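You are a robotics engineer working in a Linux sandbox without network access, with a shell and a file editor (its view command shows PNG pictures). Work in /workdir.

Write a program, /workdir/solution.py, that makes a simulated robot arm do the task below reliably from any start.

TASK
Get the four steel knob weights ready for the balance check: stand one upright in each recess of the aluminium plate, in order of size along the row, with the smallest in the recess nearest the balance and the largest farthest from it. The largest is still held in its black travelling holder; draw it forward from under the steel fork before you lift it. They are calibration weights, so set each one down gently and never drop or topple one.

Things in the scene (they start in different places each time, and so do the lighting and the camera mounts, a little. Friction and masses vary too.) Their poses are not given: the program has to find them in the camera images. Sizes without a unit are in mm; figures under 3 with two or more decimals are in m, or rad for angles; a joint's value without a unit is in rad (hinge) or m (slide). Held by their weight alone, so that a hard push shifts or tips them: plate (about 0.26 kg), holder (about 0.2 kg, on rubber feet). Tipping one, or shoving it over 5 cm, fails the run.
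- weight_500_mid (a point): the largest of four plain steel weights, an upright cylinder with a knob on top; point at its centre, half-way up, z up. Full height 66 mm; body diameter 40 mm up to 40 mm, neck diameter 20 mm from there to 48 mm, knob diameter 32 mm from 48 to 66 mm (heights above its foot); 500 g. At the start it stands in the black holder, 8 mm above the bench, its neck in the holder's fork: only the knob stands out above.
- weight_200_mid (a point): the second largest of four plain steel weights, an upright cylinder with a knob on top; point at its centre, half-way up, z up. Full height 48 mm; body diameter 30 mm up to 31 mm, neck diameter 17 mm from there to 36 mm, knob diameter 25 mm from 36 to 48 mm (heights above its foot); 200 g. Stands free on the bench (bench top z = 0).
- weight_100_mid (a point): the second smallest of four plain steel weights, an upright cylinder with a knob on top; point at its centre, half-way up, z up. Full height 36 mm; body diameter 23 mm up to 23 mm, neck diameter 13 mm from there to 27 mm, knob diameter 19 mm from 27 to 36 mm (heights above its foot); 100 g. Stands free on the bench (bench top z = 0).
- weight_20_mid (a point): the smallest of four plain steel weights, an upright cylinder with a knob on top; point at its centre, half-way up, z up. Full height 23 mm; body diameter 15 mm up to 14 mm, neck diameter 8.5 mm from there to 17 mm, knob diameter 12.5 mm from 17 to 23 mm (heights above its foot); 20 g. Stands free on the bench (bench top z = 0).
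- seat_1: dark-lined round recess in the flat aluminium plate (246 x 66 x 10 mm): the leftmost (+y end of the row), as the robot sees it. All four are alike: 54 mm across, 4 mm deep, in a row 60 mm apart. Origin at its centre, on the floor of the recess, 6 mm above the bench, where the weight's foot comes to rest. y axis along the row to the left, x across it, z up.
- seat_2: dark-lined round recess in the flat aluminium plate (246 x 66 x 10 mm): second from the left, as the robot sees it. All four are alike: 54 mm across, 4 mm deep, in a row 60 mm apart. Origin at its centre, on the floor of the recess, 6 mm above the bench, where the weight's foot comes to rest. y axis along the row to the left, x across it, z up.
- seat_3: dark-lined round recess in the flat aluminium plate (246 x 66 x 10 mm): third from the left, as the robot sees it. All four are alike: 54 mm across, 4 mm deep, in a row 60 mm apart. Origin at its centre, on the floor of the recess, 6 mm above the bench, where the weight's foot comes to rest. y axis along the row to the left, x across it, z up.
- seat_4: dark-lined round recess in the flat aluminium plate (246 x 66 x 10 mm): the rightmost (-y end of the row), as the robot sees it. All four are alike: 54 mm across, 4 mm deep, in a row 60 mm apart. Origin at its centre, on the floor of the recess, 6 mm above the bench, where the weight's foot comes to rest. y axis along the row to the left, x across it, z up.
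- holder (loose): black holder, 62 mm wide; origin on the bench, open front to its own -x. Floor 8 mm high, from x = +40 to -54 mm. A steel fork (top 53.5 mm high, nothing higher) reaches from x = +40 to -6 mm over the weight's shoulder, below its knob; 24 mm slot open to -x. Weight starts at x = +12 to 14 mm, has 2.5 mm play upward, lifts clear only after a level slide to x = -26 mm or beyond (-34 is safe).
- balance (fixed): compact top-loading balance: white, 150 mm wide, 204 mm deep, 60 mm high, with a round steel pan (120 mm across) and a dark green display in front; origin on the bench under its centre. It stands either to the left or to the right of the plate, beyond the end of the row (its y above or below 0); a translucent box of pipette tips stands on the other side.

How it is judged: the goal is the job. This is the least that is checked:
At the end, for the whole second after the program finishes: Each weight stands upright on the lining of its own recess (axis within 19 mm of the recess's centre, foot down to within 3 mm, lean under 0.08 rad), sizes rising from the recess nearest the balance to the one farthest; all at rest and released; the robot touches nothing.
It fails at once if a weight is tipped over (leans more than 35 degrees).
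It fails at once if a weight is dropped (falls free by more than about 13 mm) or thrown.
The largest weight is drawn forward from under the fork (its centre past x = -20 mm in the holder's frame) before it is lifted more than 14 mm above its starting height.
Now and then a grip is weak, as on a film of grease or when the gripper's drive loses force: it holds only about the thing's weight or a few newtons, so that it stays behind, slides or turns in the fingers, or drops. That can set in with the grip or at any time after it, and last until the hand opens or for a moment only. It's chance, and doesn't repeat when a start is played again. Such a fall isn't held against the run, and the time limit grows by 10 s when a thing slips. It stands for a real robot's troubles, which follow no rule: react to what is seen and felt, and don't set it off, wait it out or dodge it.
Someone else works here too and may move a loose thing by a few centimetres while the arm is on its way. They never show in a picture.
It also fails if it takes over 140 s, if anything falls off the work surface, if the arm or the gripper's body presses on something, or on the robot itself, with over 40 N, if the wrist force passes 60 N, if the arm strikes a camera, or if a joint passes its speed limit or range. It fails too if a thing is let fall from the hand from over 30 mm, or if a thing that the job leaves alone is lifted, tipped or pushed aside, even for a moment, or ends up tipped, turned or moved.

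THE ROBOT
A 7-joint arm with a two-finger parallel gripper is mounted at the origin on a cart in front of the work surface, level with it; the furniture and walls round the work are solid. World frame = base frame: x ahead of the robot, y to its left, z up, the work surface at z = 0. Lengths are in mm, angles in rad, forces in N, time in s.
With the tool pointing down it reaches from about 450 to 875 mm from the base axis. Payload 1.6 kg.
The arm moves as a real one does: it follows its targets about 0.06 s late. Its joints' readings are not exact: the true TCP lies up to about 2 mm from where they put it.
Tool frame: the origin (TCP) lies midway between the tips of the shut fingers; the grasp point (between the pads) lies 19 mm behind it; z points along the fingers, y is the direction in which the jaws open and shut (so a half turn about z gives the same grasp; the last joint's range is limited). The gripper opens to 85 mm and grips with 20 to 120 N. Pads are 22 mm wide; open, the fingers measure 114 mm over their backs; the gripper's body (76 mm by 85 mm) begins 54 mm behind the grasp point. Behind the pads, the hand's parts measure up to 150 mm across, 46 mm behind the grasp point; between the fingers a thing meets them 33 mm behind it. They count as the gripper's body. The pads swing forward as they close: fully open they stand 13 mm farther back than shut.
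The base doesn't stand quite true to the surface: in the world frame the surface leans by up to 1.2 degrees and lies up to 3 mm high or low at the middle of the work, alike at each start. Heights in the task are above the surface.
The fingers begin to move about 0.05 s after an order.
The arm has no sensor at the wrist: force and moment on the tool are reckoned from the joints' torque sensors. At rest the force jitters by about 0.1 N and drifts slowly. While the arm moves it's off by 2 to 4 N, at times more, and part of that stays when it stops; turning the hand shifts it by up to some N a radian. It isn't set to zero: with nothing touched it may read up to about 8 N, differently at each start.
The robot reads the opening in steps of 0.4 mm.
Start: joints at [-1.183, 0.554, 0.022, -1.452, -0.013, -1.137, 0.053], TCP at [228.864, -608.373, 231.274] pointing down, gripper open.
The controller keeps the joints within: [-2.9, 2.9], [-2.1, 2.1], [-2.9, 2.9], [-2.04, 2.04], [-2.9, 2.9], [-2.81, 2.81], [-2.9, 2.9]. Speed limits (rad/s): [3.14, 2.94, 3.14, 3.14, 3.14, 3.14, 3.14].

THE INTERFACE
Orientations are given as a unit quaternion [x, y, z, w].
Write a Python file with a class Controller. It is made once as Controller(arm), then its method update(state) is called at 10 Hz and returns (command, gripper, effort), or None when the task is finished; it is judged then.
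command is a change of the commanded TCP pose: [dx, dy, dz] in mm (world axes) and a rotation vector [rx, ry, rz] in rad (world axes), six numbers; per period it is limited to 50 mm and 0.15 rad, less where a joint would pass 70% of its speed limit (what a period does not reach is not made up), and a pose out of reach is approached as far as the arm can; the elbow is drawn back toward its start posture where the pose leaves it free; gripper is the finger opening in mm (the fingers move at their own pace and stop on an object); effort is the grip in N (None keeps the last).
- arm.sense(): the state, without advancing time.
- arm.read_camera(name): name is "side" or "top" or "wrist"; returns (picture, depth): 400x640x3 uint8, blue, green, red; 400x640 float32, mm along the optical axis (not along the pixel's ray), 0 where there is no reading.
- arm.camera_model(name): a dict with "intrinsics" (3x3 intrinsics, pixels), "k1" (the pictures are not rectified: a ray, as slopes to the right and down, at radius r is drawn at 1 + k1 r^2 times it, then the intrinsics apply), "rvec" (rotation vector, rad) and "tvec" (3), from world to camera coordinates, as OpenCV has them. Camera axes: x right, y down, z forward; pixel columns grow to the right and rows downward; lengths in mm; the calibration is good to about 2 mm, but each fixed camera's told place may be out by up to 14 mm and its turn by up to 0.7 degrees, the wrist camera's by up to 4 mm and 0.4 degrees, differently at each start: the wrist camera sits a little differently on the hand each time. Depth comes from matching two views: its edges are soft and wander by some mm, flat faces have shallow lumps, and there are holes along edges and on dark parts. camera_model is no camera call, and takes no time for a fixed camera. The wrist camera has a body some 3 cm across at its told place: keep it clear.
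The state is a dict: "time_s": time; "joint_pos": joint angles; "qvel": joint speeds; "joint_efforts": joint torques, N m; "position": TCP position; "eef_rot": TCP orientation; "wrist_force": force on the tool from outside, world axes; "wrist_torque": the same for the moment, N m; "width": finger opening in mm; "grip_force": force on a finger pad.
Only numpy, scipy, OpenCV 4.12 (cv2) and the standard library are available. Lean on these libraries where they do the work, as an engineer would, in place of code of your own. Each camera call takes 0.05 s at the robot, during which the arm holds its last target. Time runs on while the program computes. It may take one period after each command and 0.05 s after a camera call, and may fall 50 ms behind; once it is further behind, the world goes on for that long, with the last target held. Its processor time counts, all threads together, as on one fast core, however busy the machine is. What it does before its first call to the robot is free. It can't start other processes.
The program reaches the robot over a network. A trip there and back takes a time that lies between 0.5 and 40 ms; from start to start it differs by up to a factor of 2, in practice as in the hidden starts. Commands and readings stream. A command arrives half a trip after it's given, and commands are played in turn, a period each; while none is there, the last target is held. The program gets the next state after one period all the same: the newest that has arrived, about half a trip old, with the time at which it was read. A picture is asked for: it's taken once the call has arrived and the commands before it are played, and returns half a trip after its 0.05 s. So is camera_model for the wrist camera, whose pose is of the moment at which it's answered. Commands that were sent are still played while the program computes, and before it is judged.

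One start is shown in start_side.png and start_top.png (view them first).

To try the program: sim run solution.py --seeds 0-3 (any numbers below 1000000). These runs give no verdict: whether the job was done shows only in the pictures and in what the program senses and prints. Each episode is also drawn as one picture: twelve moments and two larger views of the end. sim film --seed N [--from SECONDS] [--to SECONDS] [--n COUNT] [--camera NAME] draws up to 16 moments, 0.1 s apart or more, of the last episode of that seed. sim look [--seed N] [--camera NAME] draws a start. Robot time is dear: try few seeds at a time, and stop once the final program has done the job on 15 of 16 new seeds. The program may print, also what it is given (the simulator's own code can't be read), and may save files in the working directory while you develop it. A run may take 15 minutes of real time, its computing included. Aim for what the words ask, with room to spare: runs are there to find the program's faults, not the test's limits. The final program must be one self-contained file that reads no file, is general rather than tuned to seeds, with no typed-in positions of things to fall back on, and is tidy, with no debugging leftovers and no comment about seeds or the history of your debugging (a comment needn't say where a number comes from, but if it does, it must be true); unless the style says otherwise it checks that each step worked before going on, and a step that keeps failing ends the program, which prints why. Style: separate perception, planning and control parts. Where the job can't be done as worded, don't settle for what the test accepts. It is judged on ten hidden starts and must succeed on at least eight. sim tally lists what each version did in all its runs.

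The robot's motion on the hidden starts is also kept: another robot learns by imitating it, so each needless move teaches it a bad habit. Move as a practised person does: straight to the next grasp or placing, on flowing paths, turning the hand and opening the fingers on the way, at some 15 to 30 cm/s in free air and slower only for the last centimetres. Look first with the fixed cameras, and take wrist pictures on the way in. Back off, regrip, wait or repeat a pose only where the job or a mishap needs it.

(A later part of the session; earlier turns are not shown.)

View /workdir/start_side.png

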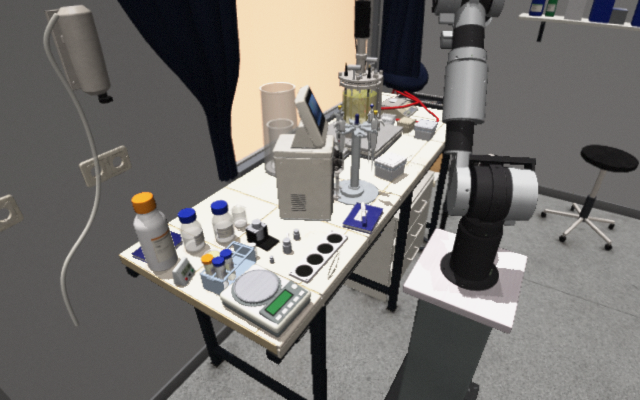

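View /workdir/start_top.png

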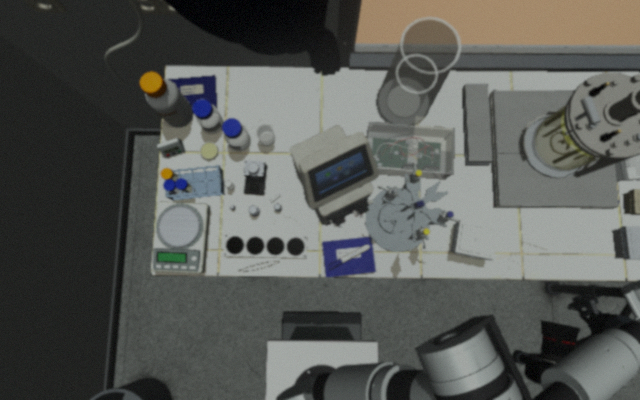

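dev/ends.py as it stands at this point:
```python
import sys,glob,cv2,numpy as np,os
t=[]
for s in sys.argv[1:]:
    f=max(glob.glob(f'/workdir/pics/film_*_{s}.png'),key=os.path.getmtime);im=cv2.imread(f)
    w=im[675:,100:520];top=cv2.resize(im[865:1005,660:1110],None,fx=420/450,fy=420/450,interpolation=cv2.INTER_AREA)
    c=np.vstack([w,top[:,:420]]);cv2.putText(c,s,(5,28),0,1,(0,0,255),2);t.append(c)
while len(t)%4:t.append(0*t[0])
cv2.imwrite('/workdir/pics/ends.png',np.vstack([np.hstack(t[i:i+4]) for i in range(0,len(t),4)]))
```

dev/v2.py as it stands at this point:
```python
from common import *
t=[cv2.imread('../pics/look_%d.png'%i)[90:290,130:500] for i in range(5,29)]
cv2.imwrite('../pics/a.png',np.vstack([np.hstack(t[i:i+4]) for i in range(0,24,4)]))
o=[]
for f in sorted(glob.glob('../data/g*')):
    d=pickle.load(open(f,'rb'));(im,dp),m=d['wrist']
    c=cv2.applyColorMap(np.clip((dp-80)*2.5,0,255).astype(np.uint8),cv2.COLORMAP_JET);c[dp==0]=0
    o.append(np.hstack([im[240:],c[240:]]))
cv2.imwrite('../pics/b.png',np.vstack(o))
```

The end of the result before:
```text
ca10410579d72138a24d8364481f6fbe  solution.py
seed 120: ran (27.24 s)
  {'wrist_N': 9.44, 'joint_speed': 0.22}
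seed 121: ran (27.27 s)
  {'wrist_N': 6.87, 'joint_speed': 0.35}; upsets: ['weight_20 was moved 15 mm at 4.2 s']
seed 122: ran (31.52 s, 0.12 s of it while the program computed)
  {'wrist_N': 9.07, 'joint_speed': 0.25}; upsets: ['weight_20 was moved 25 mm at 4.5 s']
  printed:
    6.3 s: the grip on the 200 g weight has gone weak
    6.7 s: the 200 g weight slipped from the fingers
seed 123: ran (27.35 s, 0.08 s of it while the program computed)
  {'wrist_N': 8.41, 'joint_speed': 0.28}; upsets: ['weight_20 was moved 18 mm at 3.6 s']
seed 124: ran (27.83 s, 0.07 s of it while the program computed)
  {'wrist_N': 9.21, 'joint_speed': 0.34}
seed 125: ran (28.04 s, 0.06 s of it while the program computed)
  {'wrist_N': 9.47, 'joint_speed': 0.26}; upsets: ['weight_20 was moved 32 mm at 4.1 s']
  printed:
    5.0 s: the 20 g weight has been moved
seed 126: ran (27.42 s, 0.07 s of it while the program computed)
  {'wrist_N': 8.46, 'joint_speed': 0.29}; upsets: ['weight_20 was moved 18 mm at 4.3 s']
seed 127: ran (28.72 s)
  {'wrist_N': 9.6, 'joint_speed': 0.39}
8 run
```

```bash
cd /workdir && sim run solution.py --seeds 128-135 2>&1 | tee dev/final_e.txt | grep -v drawn | sed 's/peaks (.*limit): //'; python3 dev/ends.py 120 121 122 123 124 125 126 127; cp pics/ends.png pics/ends1.png; python3 dev/ends.py 128 129 130 131 132 133 134 135
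```

View /workdir/pics/ends1.png

View /workdir/pics/ends.png

```text
seed 128: ran (30.88 s, 0.09 s of it while the program computed)
  {'wrist_N': 6.21, 'joint_speed': 0.32}
  printed:
    11.0 s: the grip on the 20 g weight has gone weak
seed 129: ran (27.97 s, 0.23 s of it while the program computed)
  {'wrist_N': 9.52, 'joint_speed': 0.31}
seed 130: ran (30.88 s, 0.09 s of it while the program computed)
  {'wrist_N': 9.83, 'joint_speed': 0.3}; upsets: ['weight_20 was moved 34 mm at 3.7 s']
  printed:
    11.2 s: the grip on the 100 g weight has gone weak
    11.4 s: the 100 g weight slipped from the fingers
seed 131: ran (27.64 s, 0.09 s of it while the program computed)
  {'wrist_N': 8.92, 'joint_speed': 0.34}
seed 132: ran (28.72 s, 0.07 s of it while the program computed)
  {'wrist_N': 7.69, 'joint_speed': 0.38}
seed 133: ran (26.93 s, 0.07 s of it while the program computed)
  {'wrist_N': 7.9, 'joint_speed': 0.28}; upsets: ['weight_20 was moved 21 mm at 3.8 s']
seed 134: ran (31.66 s, 0.06 s of it while the program computed)
  {'wrist_N': 10.0, 'joint_speed': 0.32}; upsets: ['weight_20 was moved 31 mm at 4.1 s']
  printed:
    15.0 s: the grip on the 200 g weight has gone weak
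    15.4 s: the 200 g weight slipped from the fingers
    18.3 s: the grip on the 200 g weight has gone weak
seed 135: ran (30.27 s, 0.07 s of it while the program computed)
  {'wrist_N': 9.93, 'joint_speed': 0.23}
  printed:
    6.2 s: the grip on the 100 g weight has gone weak
8 run
```

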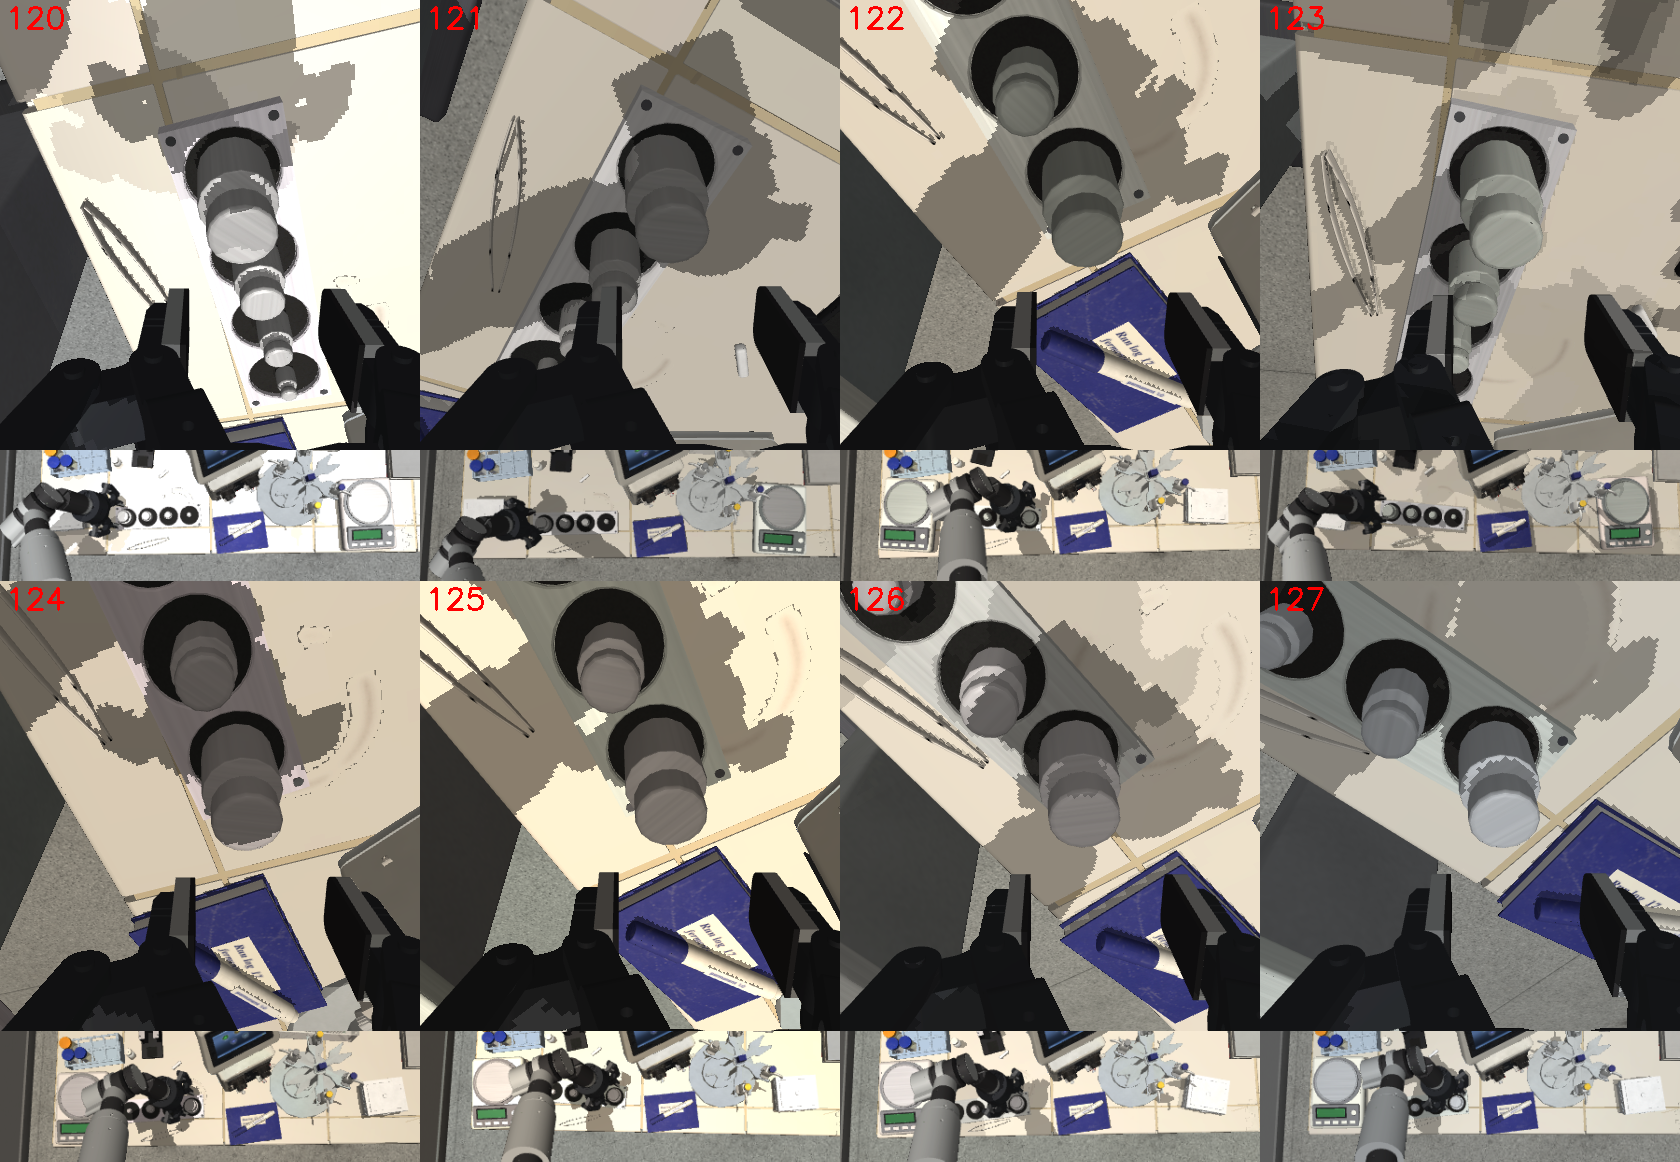

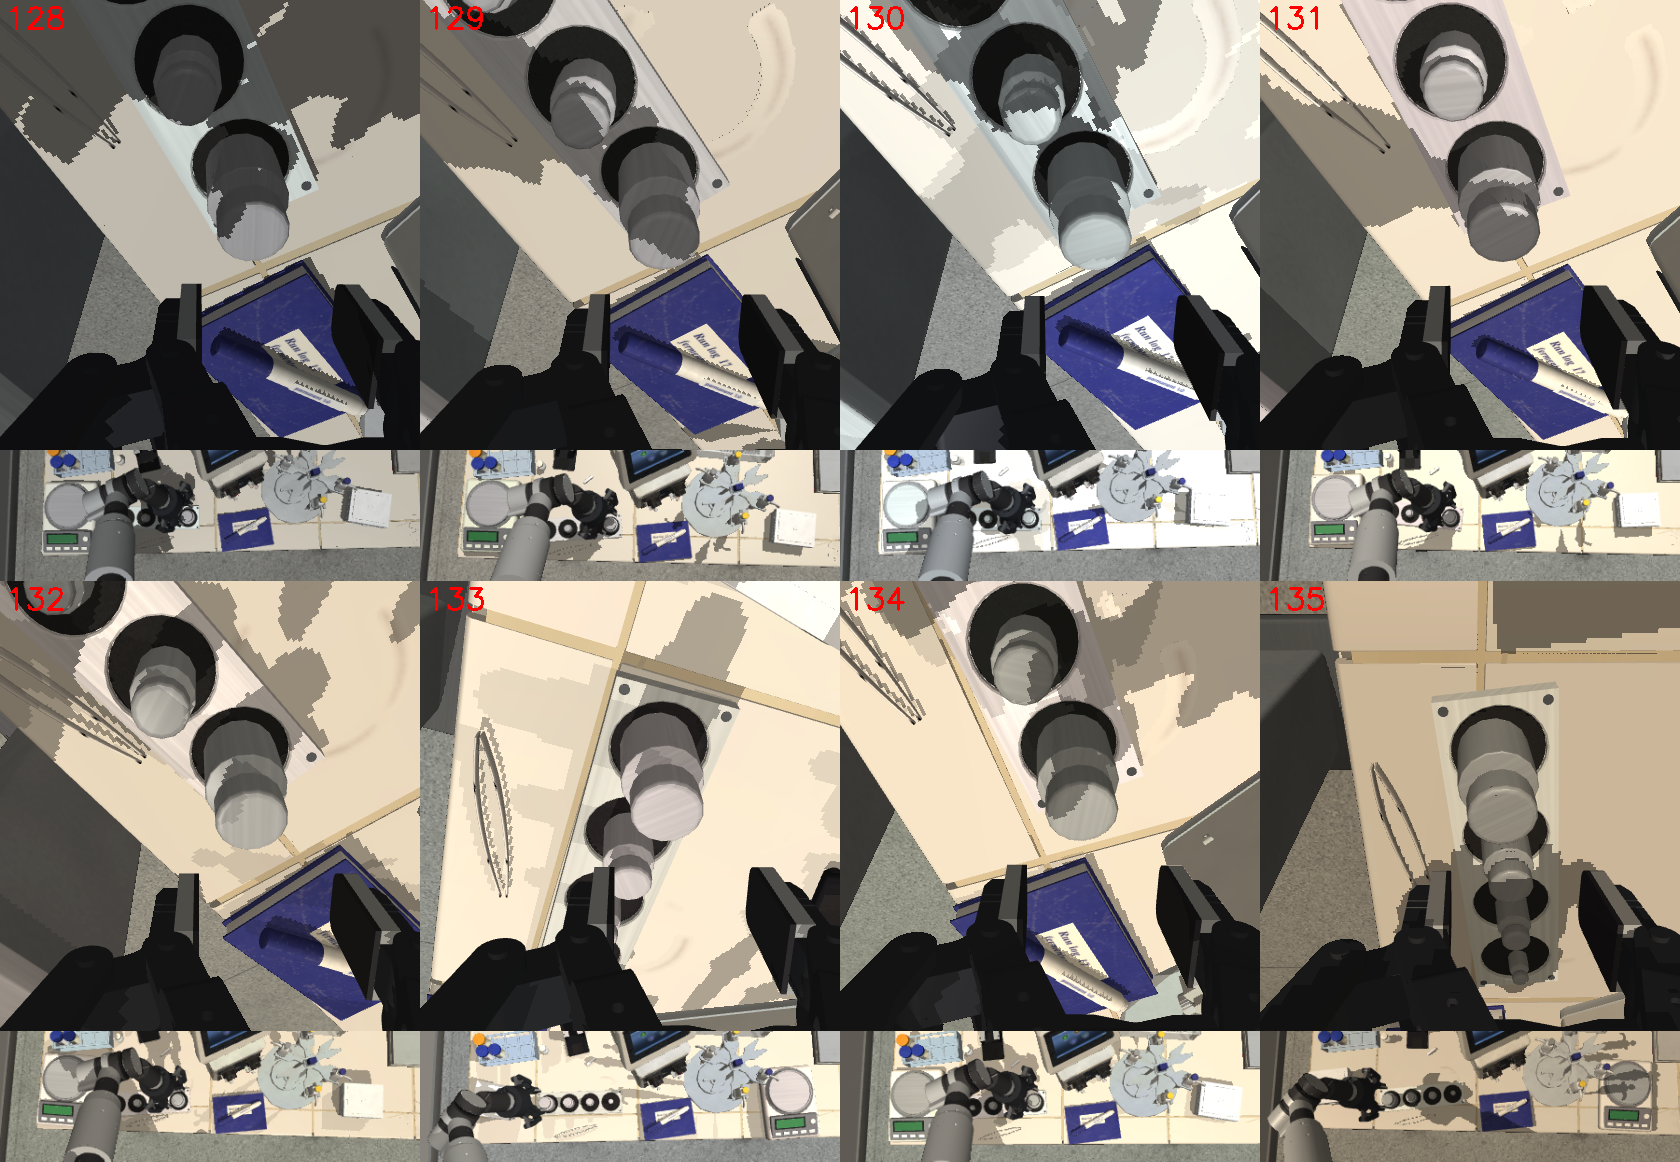

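```bash
cd /workdir && python3 - <<'E'
import re,subprocess,cv2,numpy as np
T=dict(re.findall(r'seed (\d+): ran \(([\d.]+)',open('dev/final_d.txt').read()+open('dev/final_e.txt').read()))
t=[]
for s in '122 124 125 126 127 128 129 130 131 132 134'.split():
    a=float(T[s])-4.9
    o=subprocess.run(f'sim film --seed {s} --from {a:.1f} --to {a+.1:.1f} --n 1 --camera wrist',shell=True,capture_output=True,text=True).stdout
    im=cv2.imread(o.split()[-1]);print(s,im.shape)
    im=cv2.resize(im,(440,330));cv2.putText(im,s,(370,28),0,1,(0,0,255),2);t.append(im)
t.append(0*t[0])
cv2.imwrite('pics/a.png',np.vstack([np.hstack(t[i:i+4]) for i in (0,4,8)]))
E
sim tally | tail -8; md5sum solution.py; python3 -m pyflakes solution.py 2>&1 | head; grep -n -i "seed\|debug\|open(" solution.py; wc -l solution.py
```

View /workdir/pics/a.png

```text
122 (450, 1200, 3)
124 (450, 1200, 3)
125 (450, 1200, 3)
126 (450, 1200, 3)
127 (450, 1200, 3)
128 (450, 1200, 3)
129 (450, 1200, 3)
130 (450, 1200, 3)
131 (450, 1200, 3)
132 (450, 1200, 3)
134 (450, 1200, 3)
version 10, solution.py: 4 runs, on seeds 100-103; peak wrist force 24 N, highest fall 0 mm, largest shift of a thing to be left alone 0 mm
version 11, dev/rec.py: 2 runs, on seeds 101-102; peak wrist force 10 N, highest fall 0 mm, largest shift of a thing to be left alone 0 mm
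version 12, solution.py: 8 runs, on seeds 104-111; peak wrist force 9 N, highest fall 0 mm, largest shift of a thing to be left alone 0 mm
version 13, dev/rec.py: 1 runs, on seeds 105; peak wrist force 9 N, highest fall 0 mm, largest shift of a thing to be left alone 0 mm
version 14, solution.py: 8 runs, on seeds 112-119; peak wrist force 10 N, highest fall 0 mm, largest shift of a thing to be left alone 0 mm
version 15, dev/grabtop.py: 1 runs, on seeds 115; peak wrist force 0 N, highest fall 0 mm, largest shift of a thing to be left alone 0 mm
version 16, dev/grabtop.py: 24 runs, on seeds 200-223; peak wrist force 0 N, highest fall 0 mm, largest shift of a thing to be left alone 0 mm
version 17, solution.py as it stands: 16 runs, on seeds 120-135; peak wrist force 10 N, highest fall 0 mm, largest shift of a thing to be left alone 0 mm
ca10410579d72138a24d8364481f6fbe  solution.py
1207 solution.py
```

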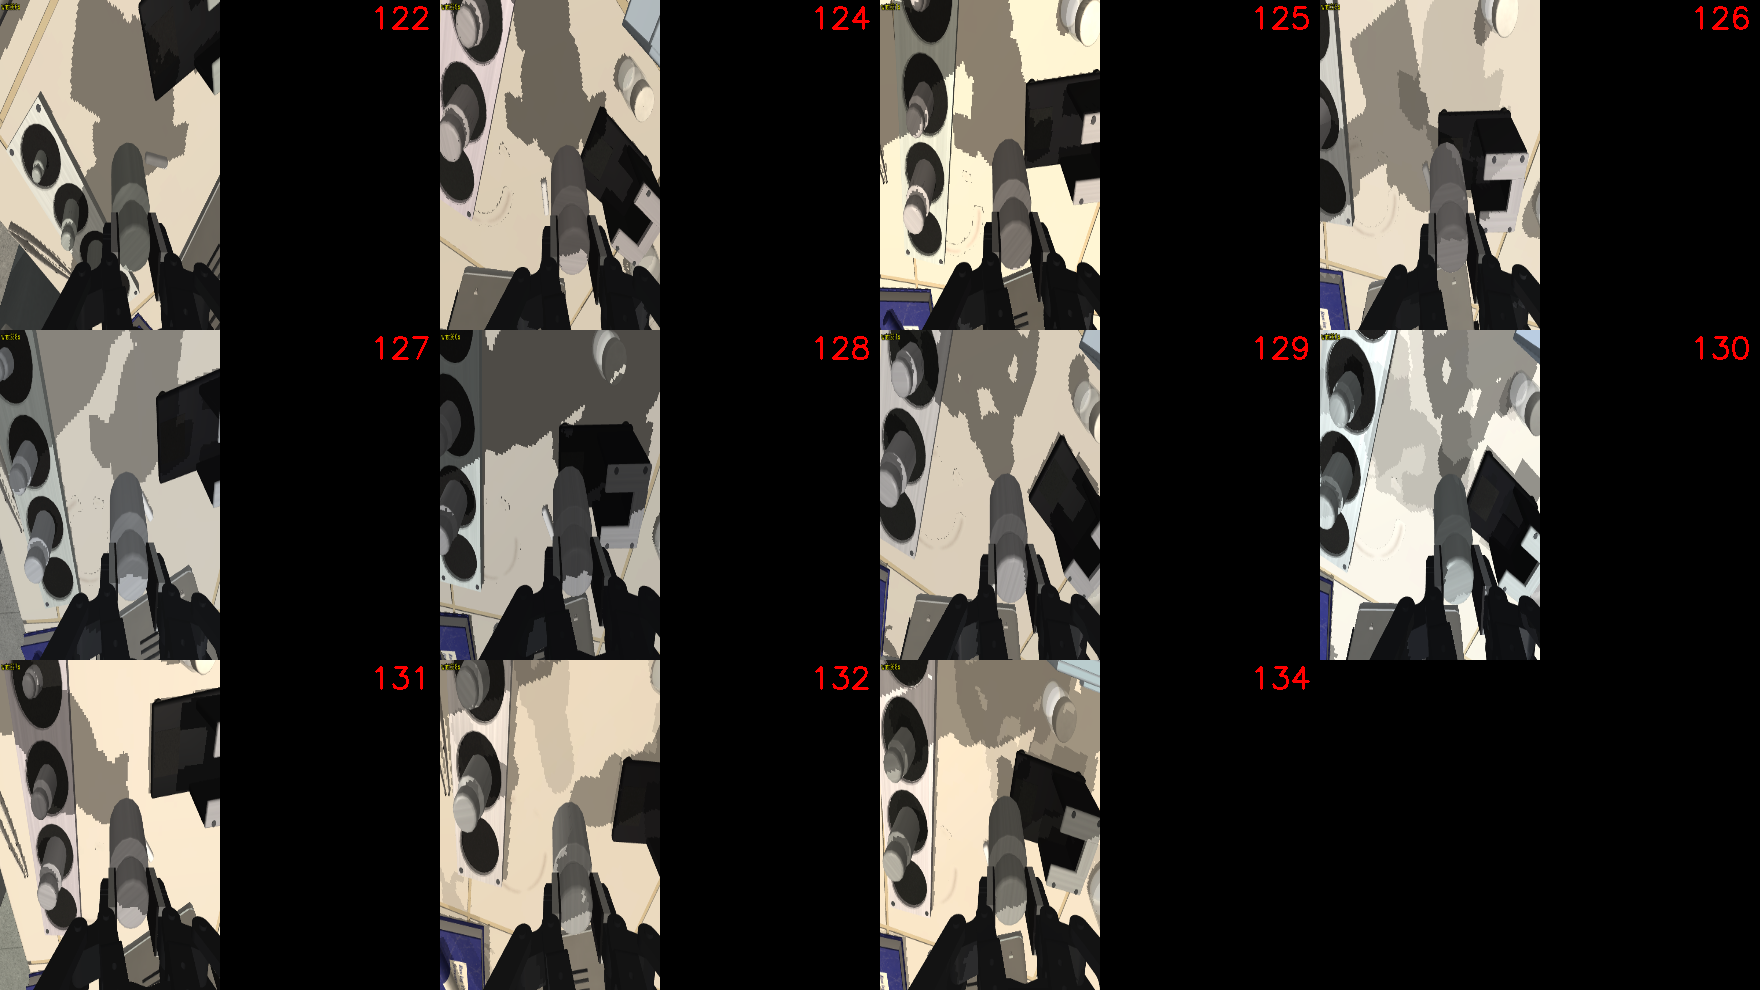

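```bash
cd /workdir && python3 - <<'E'
import re,subprocess,cv2,numpy as np
T=dict(re.findall(r'seed (\d+): ran \(([\d.]+)',open('dev/final_d.txt').read()+open('dev/final_e.txt').read()))
t=[]
for s in '122 124 125 126 127 128 129 130 131 132 134'.split():
    row=[]
    for cam,back in (('top',7.0),('side',1.2)):
        a=float(T[s])-back
        o=subprocess.run(f'sim film --seed {s} --from {a:.1f} --to {a+.1:.1f} --n 1 --camera {cam}',shell=True,capture_output=True,text=True).stdout
        im=cv2.imread(o.split()[-1])
        c=im[225:305,165:305] if cam=='top' else im[270:350,240:380]
        row.append(cv2.resize(c,None,fx=3,fy=3,interpolation=cv2.INTER_CUBIC))
    im=np.vstack(row);cv2.putText(im,s,(350,28),0,1,(0,0,255),2);t.append(im)
t.append(0*t[0])
cv2.imwrite('pics/a.png',np.vstack([np.hstack(t[i:i+4]) for i in (0,4,8)]))
E
```

View /workdir/pics/a.png

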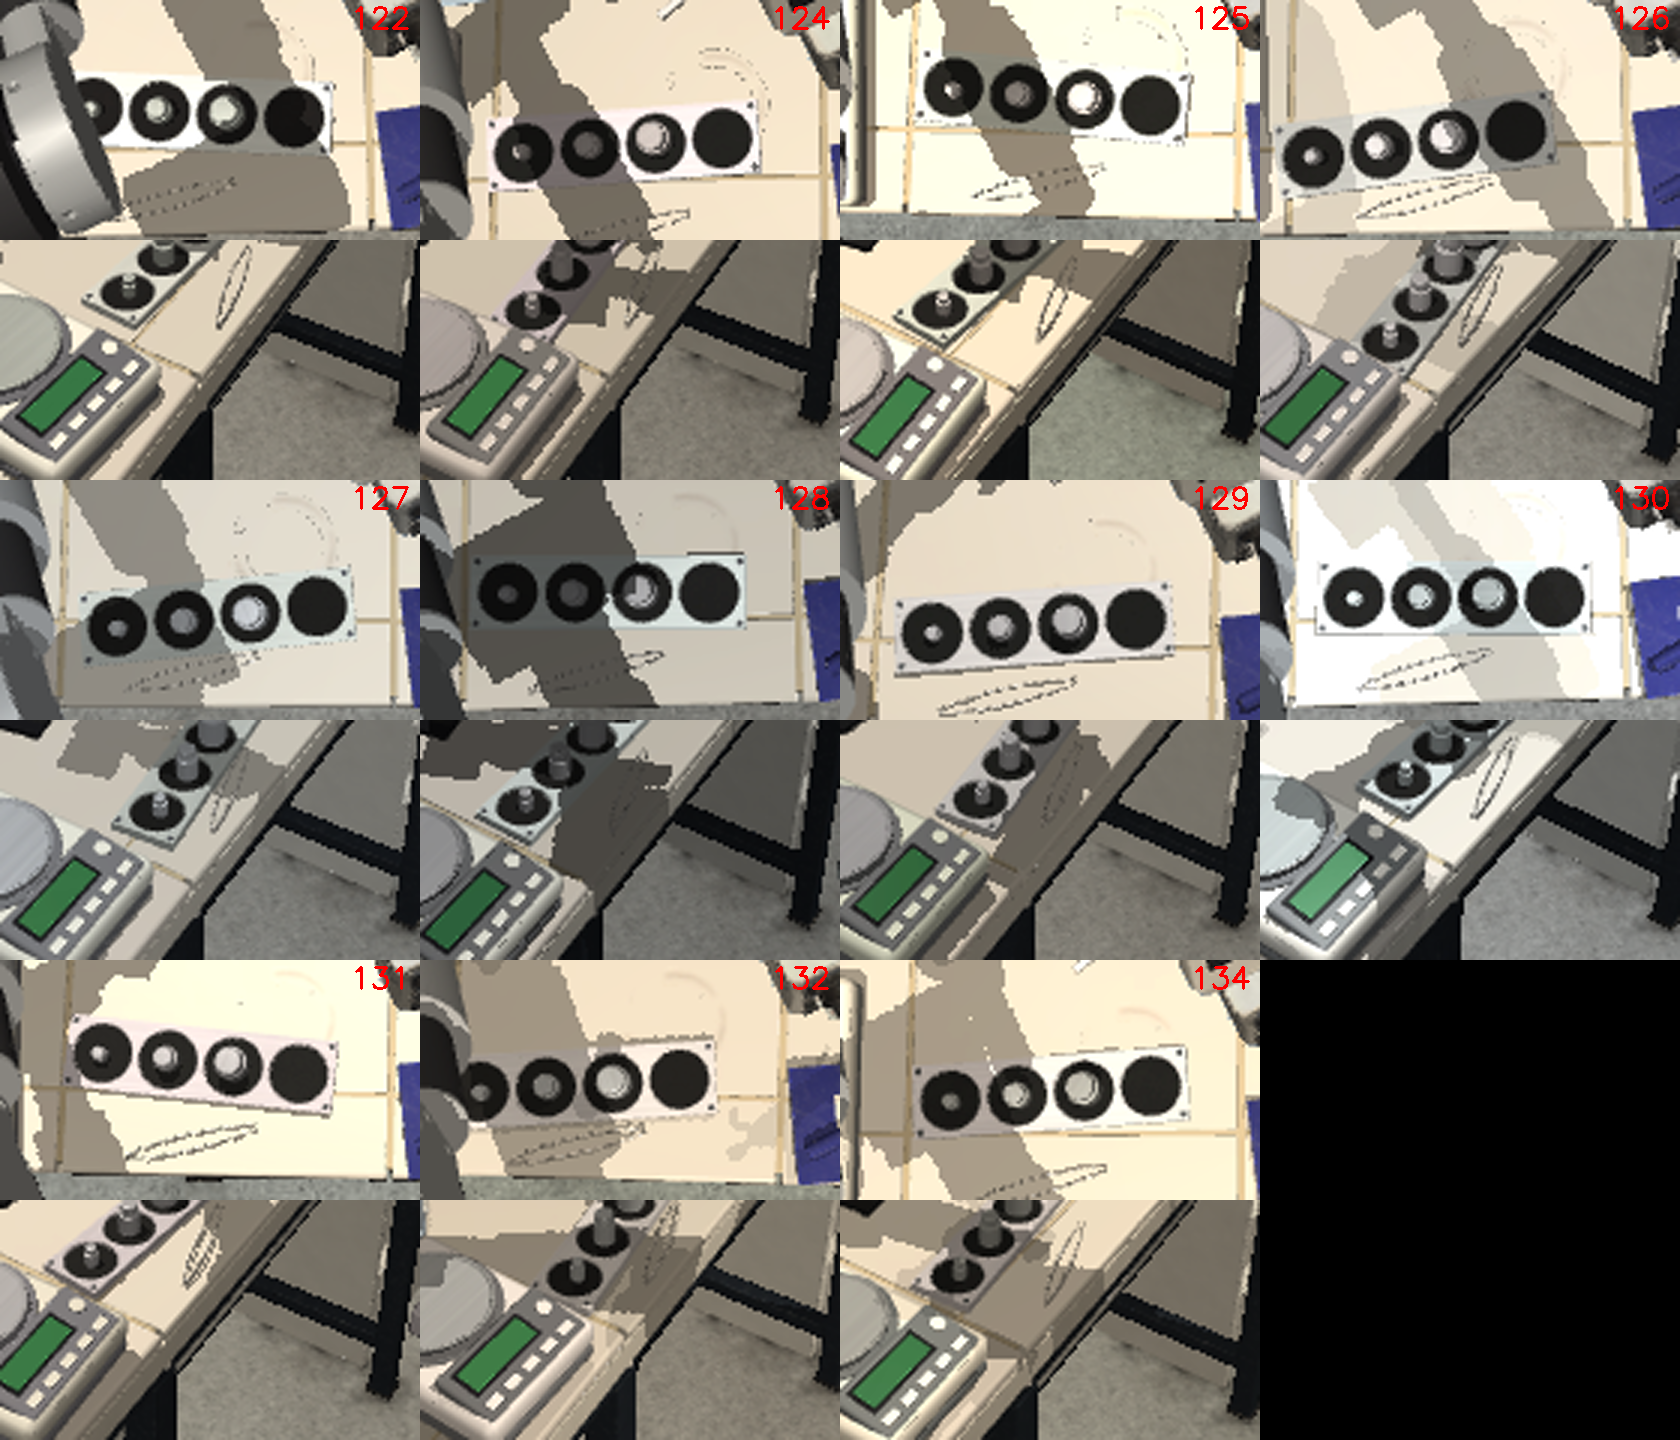

